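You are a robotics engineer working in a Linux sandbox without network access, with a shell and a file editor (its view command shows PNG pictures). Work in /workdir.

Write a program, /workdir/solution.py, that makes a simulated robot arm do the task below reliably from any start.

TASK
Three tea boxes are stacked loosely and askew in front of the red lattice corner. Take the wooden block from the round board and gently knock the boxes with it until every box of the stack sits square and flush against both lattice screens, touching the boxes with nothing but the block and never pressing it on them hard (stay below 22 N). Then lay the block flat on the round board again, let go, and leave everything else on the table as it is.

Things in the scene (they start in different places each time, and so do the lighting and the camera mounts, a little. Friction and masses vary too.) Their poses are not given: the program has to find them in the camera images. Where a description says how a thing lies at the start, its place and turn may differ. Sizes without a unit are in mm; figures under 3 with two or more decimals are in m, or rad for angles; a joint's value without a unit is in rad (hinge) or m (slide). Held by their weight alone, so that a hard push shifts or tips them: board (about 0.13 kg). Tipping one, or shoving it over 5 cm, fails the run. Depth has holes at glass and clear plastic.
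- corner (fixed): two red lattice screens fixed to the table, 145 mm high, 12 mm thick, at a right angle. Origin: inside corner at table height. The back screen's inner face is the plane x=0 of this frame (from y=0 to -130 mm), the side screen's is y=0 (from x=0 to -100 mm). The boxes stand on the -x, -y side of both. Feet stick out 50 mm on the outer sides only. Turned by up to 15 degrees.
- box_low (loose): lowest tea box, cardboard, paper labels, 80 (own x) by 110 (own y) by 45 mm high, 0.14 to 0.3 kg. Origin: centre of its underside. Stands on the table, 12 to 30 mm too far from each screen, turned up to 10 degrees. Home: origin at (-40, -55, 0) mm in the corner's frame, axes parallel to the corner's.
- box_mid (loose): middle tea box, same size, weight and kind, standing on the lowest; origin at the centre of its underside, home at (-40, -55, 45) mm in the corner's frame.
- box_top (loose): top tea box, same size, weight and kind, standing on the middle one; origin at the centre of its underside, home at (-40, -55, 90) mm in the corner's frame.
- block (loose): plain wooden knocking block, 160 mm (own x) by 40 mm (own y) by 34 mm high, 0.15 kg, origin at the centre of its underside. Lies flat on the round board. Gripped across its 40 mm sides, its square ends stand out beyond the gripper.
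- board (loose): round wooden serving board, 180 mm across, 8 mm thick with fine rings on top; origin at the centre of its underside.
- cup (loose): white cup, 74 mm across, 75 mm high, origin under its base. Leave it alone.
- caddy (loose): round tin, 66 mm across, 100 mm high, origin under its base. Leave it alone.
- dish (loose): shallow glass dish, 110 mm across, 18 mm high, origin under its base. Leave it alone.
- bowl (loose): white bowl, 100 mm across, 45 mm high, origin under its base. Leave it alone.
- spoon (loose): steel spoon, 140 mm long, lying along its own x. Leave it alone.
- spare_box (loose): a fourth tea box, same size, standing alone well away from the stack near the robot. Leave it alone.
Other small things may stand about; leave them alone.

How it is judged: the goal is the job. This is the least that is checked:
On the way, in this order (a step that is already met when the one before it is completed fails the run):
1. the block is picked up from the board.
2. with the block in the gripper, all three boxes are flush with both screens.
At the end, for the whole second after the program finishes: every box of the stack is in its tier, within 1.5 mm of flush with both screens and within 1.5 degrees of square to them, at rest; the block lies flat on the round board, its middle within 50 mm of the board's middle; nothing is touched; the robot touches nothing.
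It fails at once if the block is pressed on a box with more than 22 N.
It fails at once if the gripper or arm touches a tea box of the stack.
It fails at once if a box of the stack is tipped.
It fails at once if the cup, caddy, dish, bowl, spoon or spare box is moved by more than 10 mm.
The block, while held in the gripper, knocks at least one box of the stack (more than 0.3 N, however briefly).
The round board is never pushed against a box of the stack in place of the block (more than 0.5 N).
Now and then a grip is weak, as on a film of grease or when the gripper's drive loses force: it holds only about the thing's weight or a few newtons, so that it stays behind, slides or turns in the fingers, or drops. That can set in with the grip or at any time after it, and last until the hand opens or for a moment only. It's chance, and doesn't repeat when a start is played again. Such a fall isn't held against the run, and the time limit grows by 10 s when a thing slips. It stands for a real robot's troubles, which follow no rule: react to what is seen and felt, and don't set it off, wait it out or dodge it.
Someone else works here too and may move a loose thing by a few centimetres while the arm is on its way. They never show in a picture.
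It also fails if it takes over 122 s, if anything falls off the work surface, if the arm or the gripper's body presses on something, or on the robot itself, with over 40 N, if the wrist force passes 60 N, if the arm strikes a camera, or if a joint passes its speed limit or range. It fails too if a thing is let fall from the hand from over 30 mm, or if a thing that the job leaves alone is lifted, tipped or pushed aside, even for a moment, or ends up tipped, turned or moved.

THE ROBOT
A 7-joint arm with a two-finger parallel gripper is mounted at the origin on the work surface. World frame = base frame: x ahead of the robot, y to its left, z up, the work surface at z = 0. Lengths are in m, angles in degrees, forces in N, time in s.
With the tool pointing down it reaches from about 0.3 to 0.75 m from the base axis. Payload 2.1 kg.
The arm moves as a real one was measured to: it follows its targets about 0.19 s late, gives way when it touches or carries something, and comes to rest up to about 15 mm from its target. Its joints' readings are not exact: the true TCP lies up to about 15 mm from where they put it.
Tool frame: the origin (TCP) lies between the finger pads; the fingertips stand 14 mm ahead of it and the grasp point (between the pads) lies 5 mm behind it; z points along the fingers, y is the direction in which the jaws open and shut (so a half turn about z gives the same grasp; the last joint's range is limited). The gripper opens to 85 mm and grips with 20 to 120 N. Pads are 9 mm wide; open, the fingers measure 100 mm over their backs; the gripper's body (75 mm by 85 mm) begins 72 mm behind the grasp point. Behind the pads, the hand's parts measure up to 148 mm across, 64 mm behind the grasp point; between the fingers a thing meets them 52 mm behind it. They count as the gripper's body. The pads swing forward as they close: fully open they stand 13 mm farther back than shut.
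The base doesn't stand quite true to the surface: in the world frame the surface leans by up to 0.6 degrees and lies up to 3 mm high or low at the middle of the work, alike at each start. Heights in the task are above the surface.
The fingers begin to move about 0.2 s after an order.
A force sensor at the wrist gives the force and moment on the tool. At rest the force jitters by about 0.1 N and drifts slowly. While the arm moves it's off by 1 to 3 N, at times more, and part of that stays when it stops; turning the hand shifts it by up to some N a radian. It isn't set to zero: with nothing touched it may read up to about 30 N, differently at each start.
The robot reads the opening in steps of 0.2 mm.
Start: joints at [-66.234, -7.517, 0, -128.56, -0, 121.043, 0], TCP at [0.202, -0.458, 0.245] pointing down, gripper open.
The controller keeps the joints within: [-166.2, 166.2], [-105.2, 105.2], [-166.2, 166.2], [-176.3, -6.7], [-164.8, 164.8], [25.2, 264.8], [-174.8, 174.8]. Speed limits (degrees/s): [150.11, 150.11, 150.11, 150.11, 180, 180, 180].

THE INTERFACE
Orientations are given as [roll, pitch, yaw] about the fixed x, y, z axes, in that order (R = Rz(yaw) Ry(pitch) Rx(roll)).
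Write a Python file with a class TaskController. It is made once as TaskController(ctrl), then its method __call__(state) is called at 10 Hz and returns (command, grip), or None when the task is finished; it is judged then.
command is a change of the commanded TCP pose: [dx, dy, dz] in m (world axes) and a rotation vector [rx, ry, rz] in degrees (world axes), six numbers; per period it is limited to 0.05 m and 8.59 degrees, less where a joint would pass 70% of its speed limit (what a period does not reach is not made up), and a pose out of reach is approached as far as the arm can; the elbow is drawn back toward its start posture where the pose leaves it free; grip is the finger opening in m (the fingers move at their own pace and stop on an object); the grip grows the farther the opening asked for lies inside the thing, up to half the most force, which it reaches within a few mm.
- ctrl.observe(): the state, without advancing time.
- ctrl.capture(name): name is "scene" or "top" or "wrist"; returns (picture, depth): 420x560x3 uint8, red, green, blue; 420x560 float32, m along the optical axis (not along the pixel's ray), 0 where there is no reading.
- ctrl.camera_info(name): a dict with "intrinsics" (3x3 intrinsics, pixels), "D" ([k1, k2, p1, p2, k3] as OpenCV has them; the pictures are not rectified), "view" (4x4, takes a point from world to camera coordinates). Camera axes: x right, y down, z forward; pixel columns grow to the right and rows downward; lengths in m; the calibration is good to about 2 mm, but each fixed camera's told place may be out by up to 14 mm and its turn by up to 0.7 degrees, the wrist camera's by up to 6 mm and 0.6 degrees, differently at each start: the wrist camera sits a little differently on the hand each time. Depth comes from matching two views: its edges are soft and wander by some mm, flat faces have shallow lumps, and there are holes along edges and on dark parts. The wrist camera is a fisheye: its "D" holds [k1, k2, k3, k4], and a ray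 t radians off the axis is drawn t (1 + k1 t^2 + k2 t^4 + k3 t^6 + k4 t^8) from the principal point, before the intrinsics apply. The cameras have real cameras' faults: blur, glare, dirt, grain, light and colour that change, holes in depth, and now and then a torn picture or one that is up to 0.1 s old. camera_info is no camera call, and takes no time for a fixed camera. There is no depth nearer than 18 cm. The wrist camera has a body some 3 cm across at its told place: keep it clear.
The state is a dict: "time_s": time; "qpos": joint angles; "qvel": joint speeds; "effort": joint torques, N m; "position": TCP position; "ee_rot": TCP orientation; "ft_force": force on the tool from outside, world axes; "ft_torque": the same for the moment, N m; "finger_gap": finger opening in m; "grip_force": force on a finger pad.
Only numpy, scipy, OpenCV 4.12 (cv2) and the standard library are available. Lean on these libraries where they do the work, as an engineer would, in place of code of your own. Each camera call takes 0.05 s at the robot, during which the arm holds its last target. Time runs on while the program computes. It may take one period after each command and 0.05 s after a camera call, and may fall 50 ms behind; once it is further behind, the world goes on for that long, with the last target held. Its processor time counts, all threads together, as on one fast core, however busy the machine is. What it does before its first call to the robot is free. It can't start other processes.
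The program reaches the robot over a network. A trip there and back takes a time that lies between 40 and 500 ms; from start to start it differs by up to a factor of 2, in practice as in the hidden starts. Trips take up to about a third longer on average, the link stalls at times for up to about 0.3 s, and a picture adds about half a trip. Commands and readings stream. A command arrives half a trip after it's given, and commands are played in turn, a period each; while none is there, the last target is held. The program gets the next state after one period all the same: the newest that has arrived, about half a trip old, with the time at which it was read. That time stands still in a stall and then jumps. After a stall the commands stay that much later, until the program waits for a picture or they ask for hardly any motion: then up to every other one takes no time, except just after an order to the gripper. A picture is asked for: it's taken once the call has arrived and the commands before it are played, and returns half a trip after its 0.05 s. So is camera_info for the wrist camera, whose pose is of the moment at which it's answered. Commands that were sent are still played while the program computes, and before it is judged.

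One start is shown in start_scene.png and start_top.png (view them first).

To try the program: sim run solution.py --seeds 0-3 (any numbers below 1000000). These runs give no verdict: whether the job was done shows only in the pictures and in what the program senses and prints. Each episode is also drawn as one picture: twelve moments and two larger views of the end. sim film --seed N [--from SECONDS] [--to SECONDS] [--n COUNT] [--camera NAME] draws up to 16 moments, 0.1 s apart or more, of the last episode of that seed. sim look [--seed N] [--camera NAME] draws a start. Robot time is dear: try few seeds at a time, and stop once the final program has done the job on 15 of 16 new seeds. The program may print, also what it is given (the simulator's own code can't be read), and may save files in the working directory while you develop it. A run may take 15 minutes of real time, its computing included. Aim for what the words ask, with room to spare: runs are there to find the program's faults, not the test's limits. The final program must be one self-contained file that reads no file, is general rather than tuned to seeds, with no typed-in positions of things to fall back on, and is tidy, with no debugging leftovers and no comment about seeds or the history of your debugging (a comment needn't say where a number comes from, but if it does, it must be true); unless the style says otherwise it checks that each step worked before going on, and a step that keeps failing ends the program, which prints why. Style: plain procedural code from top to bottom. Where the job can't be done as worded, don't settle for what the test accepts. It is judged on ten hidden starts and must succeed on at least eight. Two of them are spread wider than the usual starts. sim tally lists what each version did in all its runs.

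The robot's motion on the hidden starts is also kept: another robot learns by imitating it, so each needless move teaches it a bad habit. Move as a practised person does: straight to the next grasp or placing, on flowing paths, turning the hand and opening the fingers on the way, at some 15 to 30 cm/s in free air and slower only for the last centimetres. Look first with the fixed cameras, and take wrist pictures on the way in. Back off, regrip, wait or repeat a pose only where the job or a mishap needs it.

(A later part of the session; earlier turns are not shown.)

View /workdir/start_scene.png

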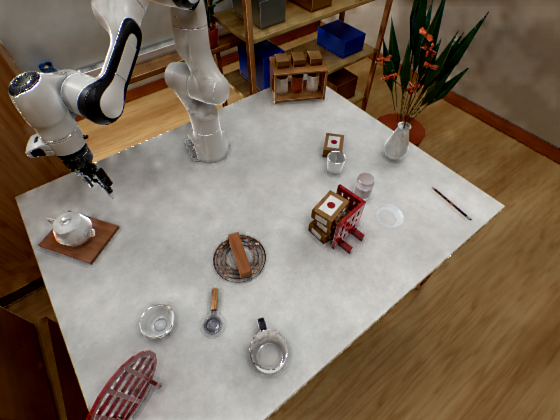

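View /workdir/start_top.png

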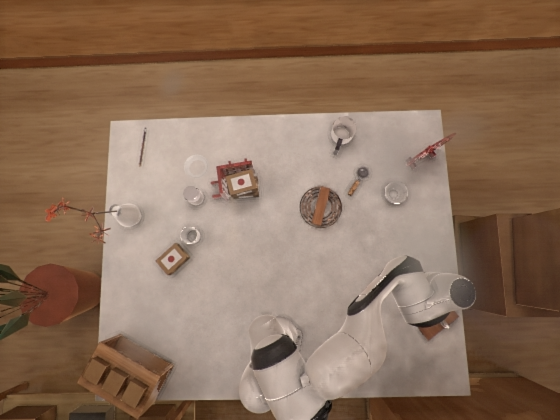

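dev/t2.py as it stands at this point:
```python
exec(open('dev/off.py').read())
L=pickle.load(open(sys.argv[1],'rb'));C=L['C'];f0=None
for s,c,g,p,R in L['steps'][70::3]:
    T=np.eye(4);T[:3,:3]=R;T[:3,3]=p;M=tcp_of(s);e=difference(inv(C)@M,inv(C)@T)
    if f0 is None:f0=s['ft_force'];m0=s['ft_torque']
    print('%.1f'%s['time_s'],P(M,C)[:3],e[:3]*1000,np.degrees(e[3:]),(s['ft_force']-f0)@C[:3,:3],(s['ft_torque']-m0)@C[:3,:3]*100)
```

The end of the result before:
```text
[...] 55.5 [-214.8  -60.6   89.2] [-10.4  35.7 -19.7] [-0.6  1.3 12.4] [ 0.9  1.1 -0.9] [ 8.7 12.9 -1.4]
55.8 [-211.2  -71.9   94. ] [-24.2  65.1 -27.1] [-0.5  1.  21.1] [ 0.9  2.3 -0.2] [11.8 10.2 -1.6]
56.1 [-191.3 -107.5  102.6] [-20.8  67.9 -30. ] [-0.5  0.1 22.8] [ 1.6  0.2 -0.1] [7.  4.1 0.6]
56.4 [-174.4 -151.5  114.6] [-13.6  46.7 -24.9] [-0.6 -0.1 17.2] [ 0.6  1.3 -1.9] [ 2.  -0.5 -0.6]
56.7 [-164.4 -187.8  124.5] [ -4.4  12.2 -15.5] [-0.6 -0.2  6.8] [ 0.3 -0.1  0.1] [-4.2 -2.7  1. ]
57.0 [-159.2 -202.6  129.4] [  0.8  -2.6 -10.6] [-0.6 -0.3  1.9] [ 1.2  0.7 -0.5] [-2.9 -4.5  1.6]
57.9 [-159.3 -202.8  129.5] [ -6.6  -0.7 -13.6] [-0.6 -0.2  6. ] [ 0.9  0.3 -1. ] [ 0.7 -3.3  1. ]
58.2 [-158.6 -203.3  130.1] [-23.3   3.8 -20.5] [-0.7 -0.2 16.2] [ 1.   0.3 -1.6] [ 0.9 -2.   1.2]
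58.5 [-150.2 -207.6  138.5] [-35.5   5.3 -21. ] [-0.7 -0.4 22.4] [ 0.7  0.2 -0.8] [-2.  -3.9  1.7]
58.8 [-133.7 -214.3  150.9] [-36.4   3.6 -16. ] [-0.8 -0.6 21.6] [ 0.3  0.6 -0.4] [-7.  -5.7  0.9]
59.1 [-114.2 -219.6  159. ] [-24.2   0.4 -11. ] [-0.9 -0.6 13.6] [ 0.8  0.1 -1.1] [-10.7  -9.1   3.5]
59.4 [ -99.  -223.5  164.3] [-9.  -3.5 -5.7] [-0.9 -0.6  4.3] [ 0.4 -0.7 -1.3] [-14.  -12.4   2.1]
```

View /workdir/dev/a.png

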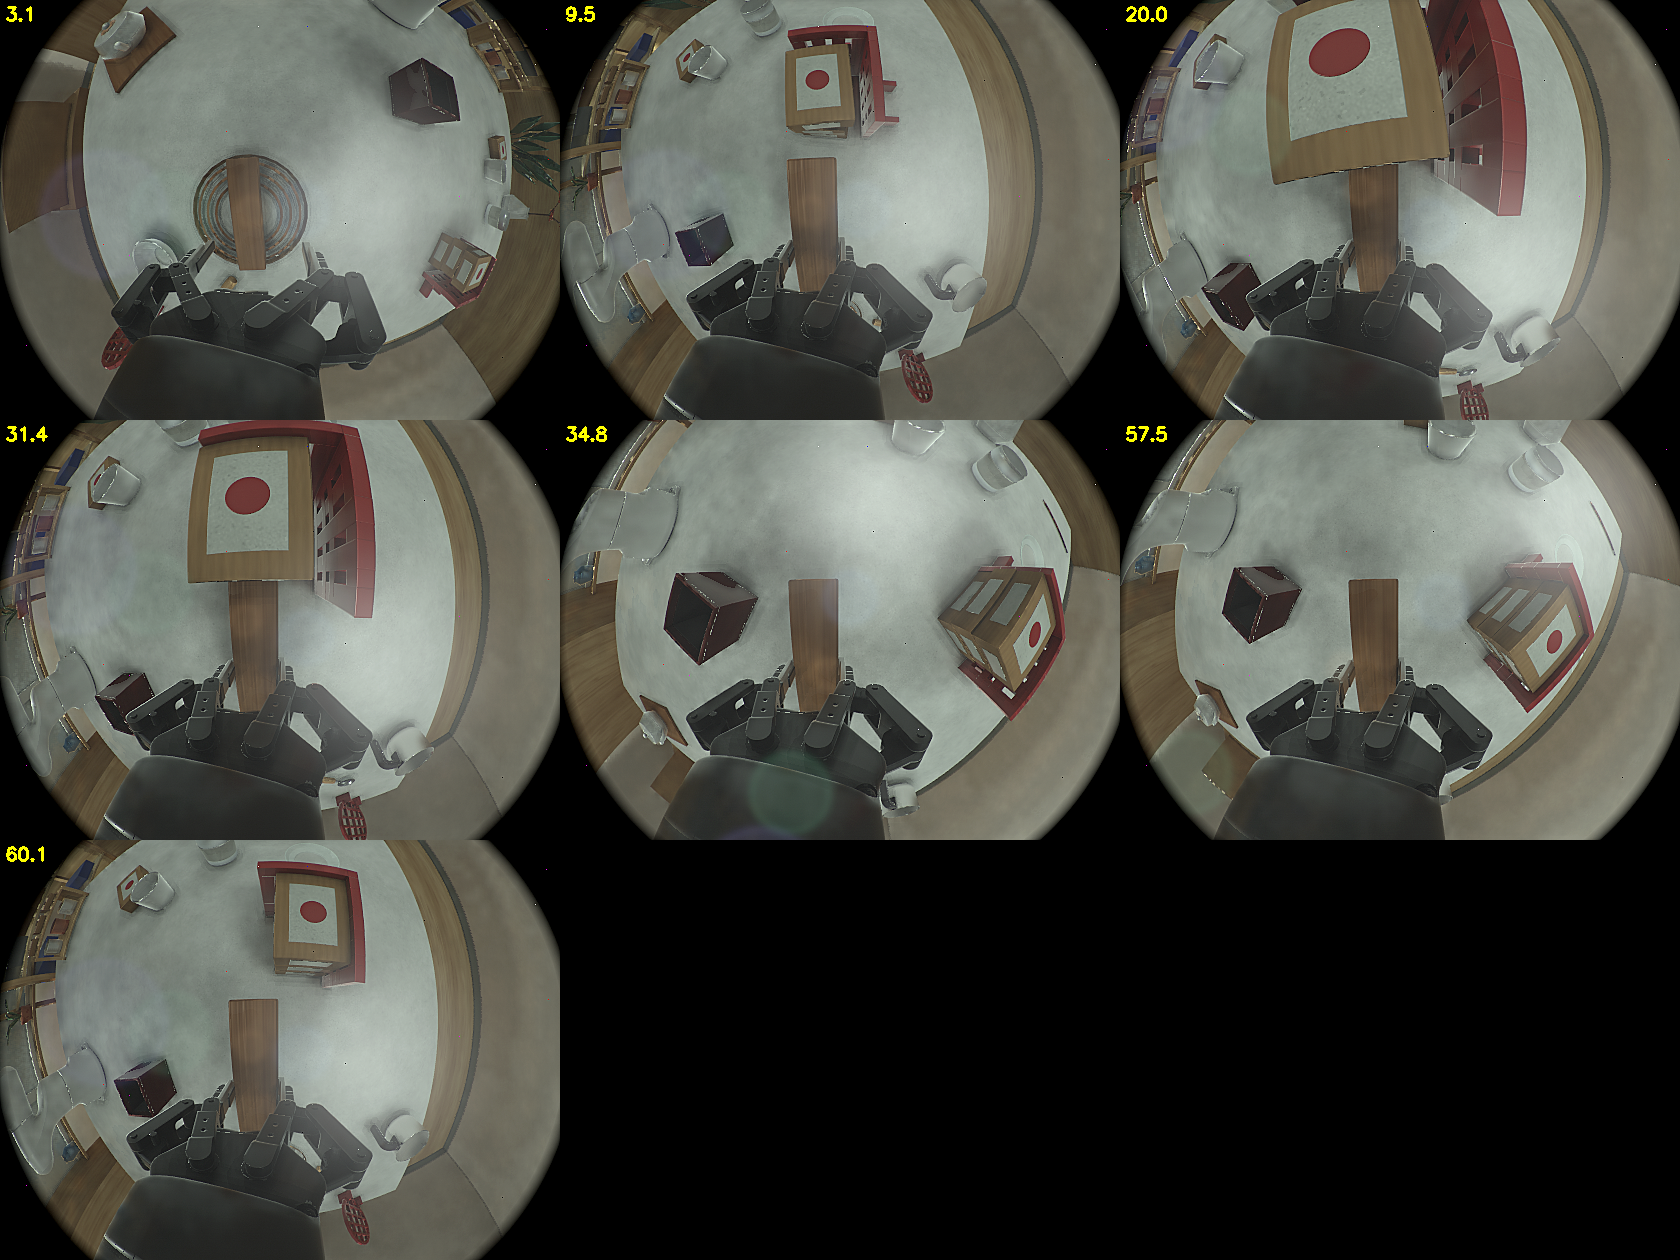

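```bash
cd /workdir; cat > dev/t3.py <<'E'
exec(open('dev/off.py').read())
DOWN=np.diag([1.,-1,-1,1])
t=[]
for f in ('logs/13627_5732.pkl','logs/13620_5733.pkl'):
    L=pickle.load(open(f,'rb'));cam=make_camera('wrist',L['info']['wrist']);C=L['C']
    for i,((n,info,s),p) in enumerate(zip(L['infos'],L['pics'])):
        if i<2:continue
        v=make_view(cam,inv(info['view']),p['img'],p['depth'])
        if v is None: print('none');continue
        H=tcp_of(s)@DOWN@pose(z=-.02)
        H1,sh=fit_edges(v,v.brown,BLOCK_EDGES[BLOCK_EDGES[:,0]<-.01],H,(0,1,5),(10,4,2))
        H2,sh2=fit_edges(v,v.brown,BLOCK_EDGES[BLOCK_EDGES[:,0]<-.01],H1,(0,1,2,5))
        C1,sc=locate(v,sat(v.red,v,.3),CORNER_SHAPE,.145,C,.03,np.radians(np.arange(-4,5,2)),.003)
        C2,s2=fit_edges(v,v.red,CORNER_EDGES,C1,(0,1,2,5))
        print(i,'tcp',P(tcp_of(s),C)[:3],'hand',P(H1,H),round(sh,2),P(H2,H)[:3],'corner',P(C2,C),round(s2,2),P(C2,v.table)[2])
        if i>=6:
            im=np.dstack([rectify(v,p['img'][...,c],C2@pose(-.04,-.055,.135),.075,.0003) for c in (2,1,0)]);t.append(im)
        if i==6:
            F=np.eye(4);F[:3,:3]=[[0,0,-1],[-1,0,0],[0,1,0]];F[:3,3]=[-.08,-.055,.0675]
            S=np.eye(4);S[:3,:3]=[[1,0,0],[0,0,-1],[0,1,0]];S[:3,3]=[-.04,-.11,.0675]
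            for X in (F,S): t.append(np.dstack([rectify(v,p['img'][...,c],C2@X,.075,.0003) for c in (2,1,0)])[::-1])
o=[]
for im in t:
    im=np.clip(im*(200/np.percentile(im,95)),0,255).astype(np.uint8).copy()
    for k in range(-7,8): cv2.line(im,(250+int(k*33.33),244),(250+int(k*33.33),256),(0,255,0));cv2.line(im,(244,250+int(k*33.33)),(256,250+int(k*33.33)),(0,255,0))
    o.append(im)
grid(o,4)
E
python3 dev/t3.py
```

View /workdir/dev/a.png

```text
2 tcp [ -65.8 -226.4  168.2] hand [ 3.4 -2.8  0.   0.  -0.  -0.4] 1.0 [ 3.3 -3.2 -2.7] corner [-0.  -0.1  0.2 -0.   0.   0. ] 0.96 2.489731818724576
3 tcp [ -55.5 -180.3   48. ] hand [ 5.2 -1.9 -0.   0.   0.   0.1] 0.92 [ 5.2 -2.5 -3.1] corner [  5.7 -30.3  -1.2   0.4  -0.2   0.4] 0.52 -2.539002872829476
4 tcp [ -59.4 -182.1   90.5] hand [ 5.3 -2.9  0.   0.  -0.  -0.9] 0.78 [ 5.3 -3.8 -3.7] corner [ 2.1  5.8  2.8  0.4 -0.2  0.3] 0.81 1.505619562555972
5 tcp [-197.9 -230.7   92.6] hand [ 3.4 -2.3  0.  -0.  -0.  -0.5] 1.0 [ 3.3 -2.7 -3. ] corner [ 1.   7.7  1.7  0.3 -0.2  0.4] 0.96 2.114604833045765
6 tcp [-164.3 -200.8  135.5] hand [ 3.4 -2.3  0.   0.   0.  -0.3] 0.94 [ 3.3 -2.7 -3. ] corner [ 3.8  4.2  2.6  0.3 -0.3  0.4] 1.0 2.127161549163431
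7 tcp [ -95.9 -222.2  164.7] hand [ 3.4 -2.8  0.  -0.   0.  -0.4] 1.0 [ 3.4 -3.2 -3. ] corner [ 1.   3.1  1.3  0.2 -0.1  0. ] 1.0 2.2557872980631926
2 tcp [ -62.6 -247.2  185.9] hand [ 3.6  2.4  0.  -0.   0.   0.8] 0.92 [ 3.6  2.1 -2.5] corner [-0.  -0.2  0.2  0.  -0.   0. ] 0.96 -0.7510967389582728
3 tcp [ -63.3 -179.    52.2] hand [ 9.7  3.2  0.  -0.  -0.   0.8] 0.5 [10.9  2.2 -4. ] corner [ -2.1 -25.6   1.9   0.5  -0.1   0.5] 0.5 -1.6849275089586366
4 tcp [ -67.7 -179.9   90.9] hand [ 6.4  2.7  0.  -0.   0.   0.2] 0.89 [ 6.4  2.  -3.7] corner [-1.8  6.9  3.2  0.4 -0.1  0.5] 0.89 -0.8453488494256401
5 tcp [-198.8 -231.3   92.7] hand [ 4.3  2.3  0.  -0.   0.  -0.3] 0.83 [ 4.3  1.9 -4.1] corner [-3.1 12.4  5.9  0.7  0.1  0.5] 1.0 -0.20484990568941758
6 tcp [-159.3 -202.8  129.5] hand [ 4.3  2.3 -0.   0.   0.  -0.2] 0.72 [ 4.3  1.9 -4.7] corner [ 0.2 10.8  5.6  0.7  0.   0.4] 1.0 -0.5124579975133298
7 tcp [ -94.  -224.6  164.5] hand [ 4.5  2.3  0.  -0.   0.  -0.3] 0.75 [ 4.4  1.9 -4.5] corner [-0.6  3.8  2.5  0.2 -0.   0.2] 1.0 -0.7764989624703296
```

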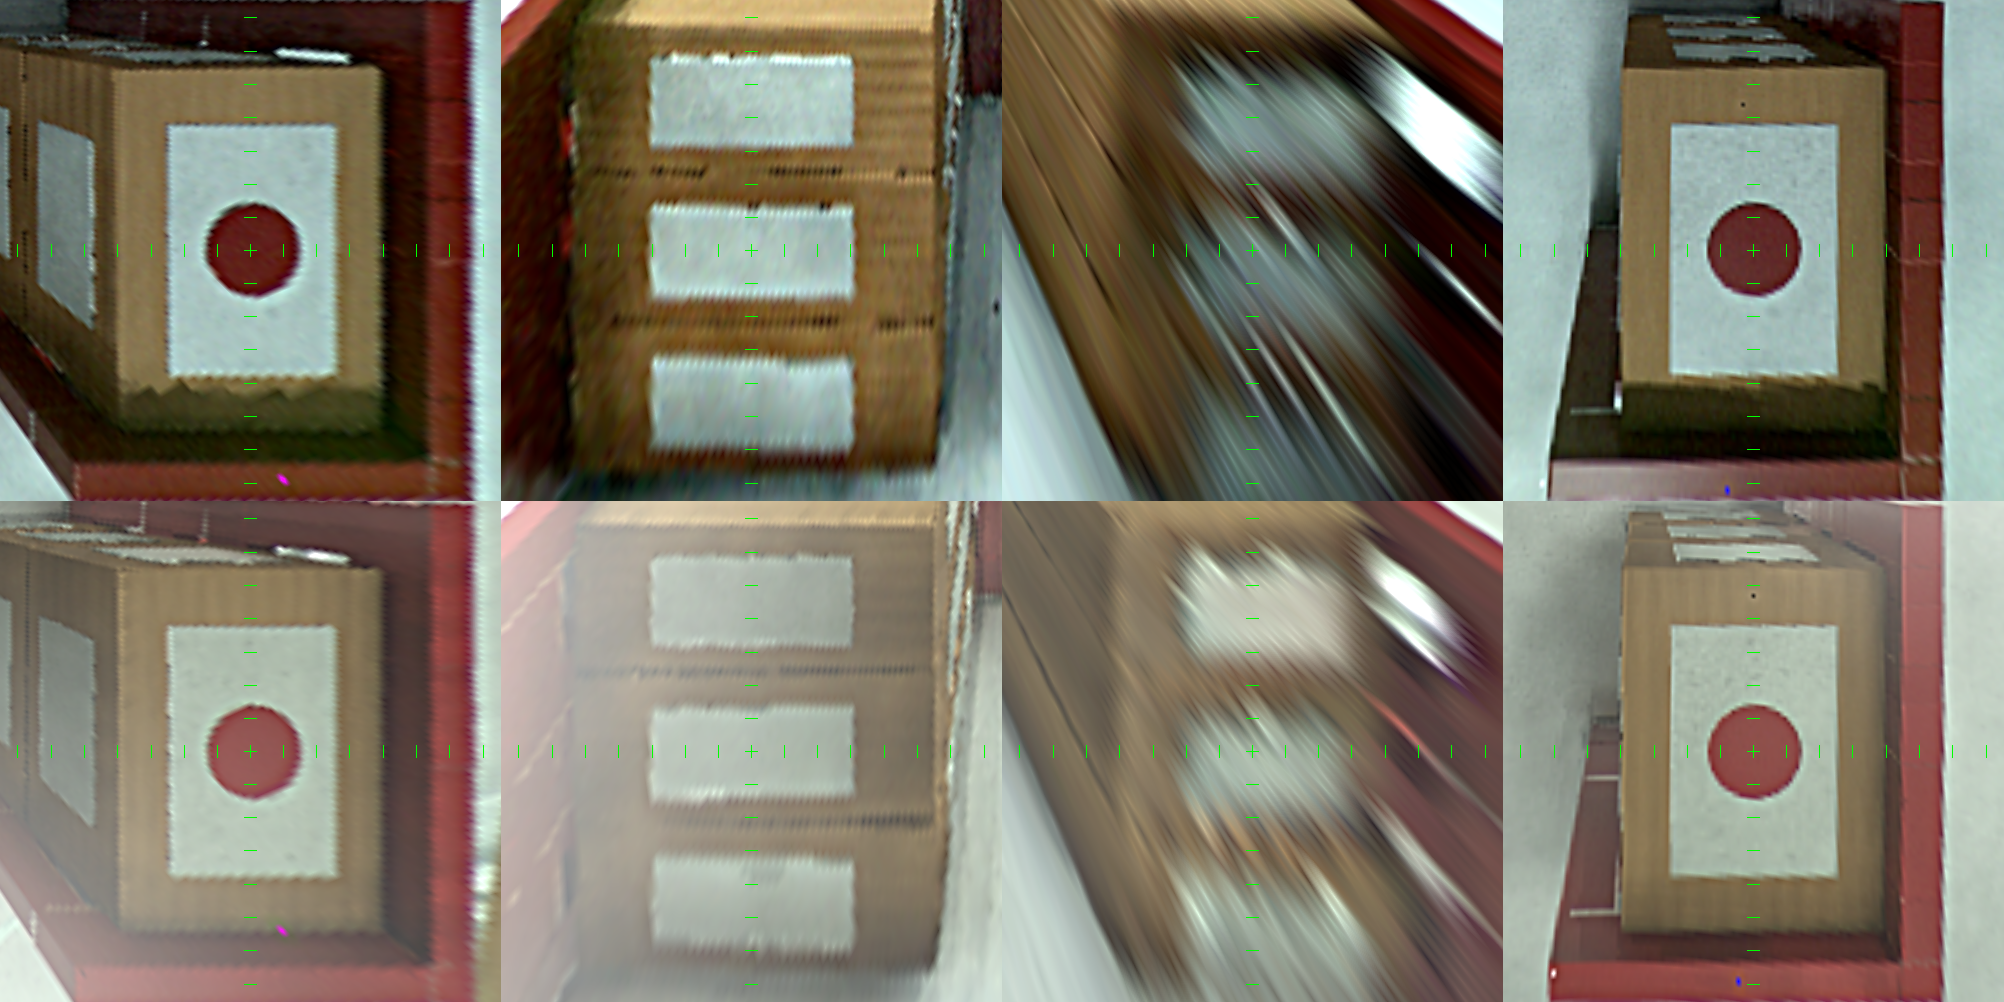

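```bash
cd /workdir; mkdir -p data2; cat > dev/grab2.py <<'E'
import pickle, os
class TaskController:
    def __init__(s, ctrl):
        s.c=ctrl
    def __call__(s, st):
        d={'st':st}
        for n in ('top','scene'):
            d[n]=[s.c.capture(n)];d[n+'_info']=s.c.camera_info(n)
        pickle.dump(d,open('/workdir/data2/%d.pkl'%os.getpid(),'wb'));print(os.getpid())
E
sim run dev/grab2.py --seeds 8-39 | grep -E "^seed|^    [0-9]" | awk '/^seed/{s=$2} /^    /{print s,$1}' | tr -d : > dev/seedmap
cat > dev/t4.py <<'E'
exec(open('dev/off.py').read())
t=[]
for l in open('dev/seedmap'):
    sd,pid=l.split();d=pickle.load(open(f'data2/{pid}.pkl','rb'));n='top'
    cam=make_camera(n,d[n+'_info']);v=make_view(cam,cam.pose,*d[n][0])
    B,sb=locate(v,sat(v.brown,v,.25)*((v.height>.02)&(v.height<.058)),BLOCK_SHAPE,.042,pose(.5,0),.5,np.radians(np.arange(-90,90,6)),.006)
    C,sc=locate(v,sat(v.red,v,.3)*~((v.height<.06)|(v.height>.18)),CORNER_SHAPE,.145,pose(.55,0),.4,np.radians(np.arange(-30,31,4)),.005)
    C,s2=fit_edges(v,v.red,CORNER_EDGES,C,reaches=(3,2))
    D,s3=locate(v,np.clip((1-v.light)/.4,0,1),BOARD_SHAPE,.008,B,.08,[0],.003)
    p=apply(inv(C)@v.table,v.points.reshape(-1,3));m=(p[:,2]>.025)&(p[:,2]<.2)&(p[:,0]<-.15)&(p[:,0]>-.5)&(abs(p[:,1]+.06)<.07)
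    print(sd,P(B)[[0,1,5]],round(sb,2),P(C)[[0,1,5]],round(sc,2),round(s2,2),P(D,B)[:2],round(s3,2),'obst',np.percentile(p[m],97,axis=0)*1000 if m.sum()>10 else '')
    im=d[n][0][0][105:315,130:430,::-1].copy();cv2.putText(im,sd,(3,14),0,.5,(0,0,255));t.append(im)
grid(t,6)
E
python3 dev/t4.py
```

View /workdir/dev/a.png

```text
8 [ 380. -324.   -6.] 0.86 [628.6 159.7   7.9] 0.74 0.98 [-12.   9.] 0.6 obst 
9 [ 320. -324.   48.] 0.89 [704.2 207.1   7.1] 0.73 0.94 [-3. -9.] 0.73 obst 
10 [ 362.  -299.9   54. ] 0.89 [676.  151.8 -10.3] 0.84 0.96 [  3. -15.] 0.77 obst 
11 [ 530. -252.    0.] 0.86 [673.4  75.1 -13.5] 0.28 0.94 [-12.   9.] 0.42 obst 
12 [ 482.1 -161.9    6. ] 0.86 [663.8 257.7  -9.7] 0.74 0.96 [  0. -12.] 0.68 obst 
13 [ 332. -288.    6.] 0.84 [662.  185.5  -6.9] 0.74 0.96 [  9. -12.] 0.48 obst 
14 [ 434. -330.  -18.] 0.86 [632.4  41.1  10.6] 0.76 1.0 [  6. -12.] 0.45 obst [-302.     5.9   62.5]
15 [ 428.  -402.1   60. ] 0.85 [624.8 256.4 -12.5] 0.76 0.96 [ -0. -15.] 0.58 obst 
16 [ 428. -288.  -18.] 0.85 [602.9 112.5  -4.2] 0.8 0.96 [-9.  6.] 0.6 obst 
17 [ 278. -330.  -24.] 0.84 [646.7 153.3  -3.8] 0.77 0.98 [12.  0.] 0.7 obst 
18 [ 470.1 -239.7  -24. ] 0.86 [615.2  58.6 -12.5] 0.74 1.0 [15.  3.] 0.74 obst 
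19 [ 302. -312.   24.] 0.89 [578.8 268.1 -12.1] 0.76 1.0 [18. 12.] 0.73 obst 
20 [ 416.  -311.9  -48. ] 0.89 [561.8 238.5   1.2] 0.71 1.0 [ 3. -6.] 0.61 obst 
21 [ 421.9 -330.1  -42. ] 0.88 [653.9 194.2 -11.5] 0.77 0.94 [ 9. -3.] 0.73 obst 
22 [ 518. -318.   24.] 0.82 [696.5 132.8   3.9] 0.77 1.0 [6. 9.] 0.73 obst 
23 [ 404. -294.   36.] 0.83 [633.2 233.6 -11.3] 0.8 1.0 [ 21. -12.] 0.71 obst 
24 [ 446. -306.  -24.] 0.85 [616.4  55.9   0.4] 0.77 0.98 [-3.  6.] 0.72 obst [-291.9  -48.4   57.4]
25 [ 487.9 -354.    -6. ] 0.86 [660.8   9.2  -3.7] 0.75 1.0 [ 9. 12.] 0.67 obst [-331.3  -42.7   61.6]
26 [ 380.  -263.9   54. ] 0.86 [666.9  63.6   5.3] 0.75 0.98 [  6. -15.] 0.71 obst 
27 [ 524. -210.  -12.] 0.86 [687.1 216.1  -4.6] 0.75 0.98 [  3. -12.] 0.77 obst 
28 [ 392. -366.  -24.] 0.88 [649.3 116.1 -12.6] 0.75 0.98 [12.  6.] 0.7 obst 
29 [ 542. -300.   12.] 0.87 [663.2 140.4  -6. ] 0.78 0.96 [-15.   3.] 0.71 obst 
30 [ 356. -378.   54.] 0.88 [592.1 235.8   2.9] 0.81 0.98 [ 3. -9.] 0.56 obst 
31 [ 356. -348.   24.] 0.89 [705.1 139.6  -0.8] 0.69 0.96 [-6.  0.] 0.72 obst 
32 [ 392.  -342.1  -18. ] 0.86 [677.2  70.1  -5. ] 0.77 1.0 [ -3. -12.] 0.59 obst [-341.1  -88.4   57.8]
33 [ 434. -318.  -18.] 0.88 [625.2  56.2  -7.5] 0.77 0.98 [ 3. 15.] 0.61 obst [-282.4 -104.7   58.5]
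34 [ 446. -432.   30.] 0.77 [609.6 194.1   4.1] 0.79 0.94 [12.  3.] 0.69 obst 
35 [ 398.  -408.1  -36. ] 0.86 [677.9 223.   12.9] 0.76 0.98 [-9. 12.] 0.76 obst 
36 [ 404. -384.   12.] 0.85 [711.5  85.5  -2.9] 0.68 0.96 [-6. -9.] 0.7 obst [-384.9 -117.1   48.5]
37 [ 296. -324.   18.] 0.85 [608.2 208.    5.8] 0.78 1.0 [-0. -6.] 0.64 obst 
38 [ 338.  -299.9   -6. ] 0.86 [595.3 234.3   3.8] 0.81 0.98 [ 3. -3.] 0.78 obst 
39 [ 536. -186.  -24.] 0.68 [690.5 119.5  -5.3] 0.73 0.96 [-12.   9.] 0.41 obst
```

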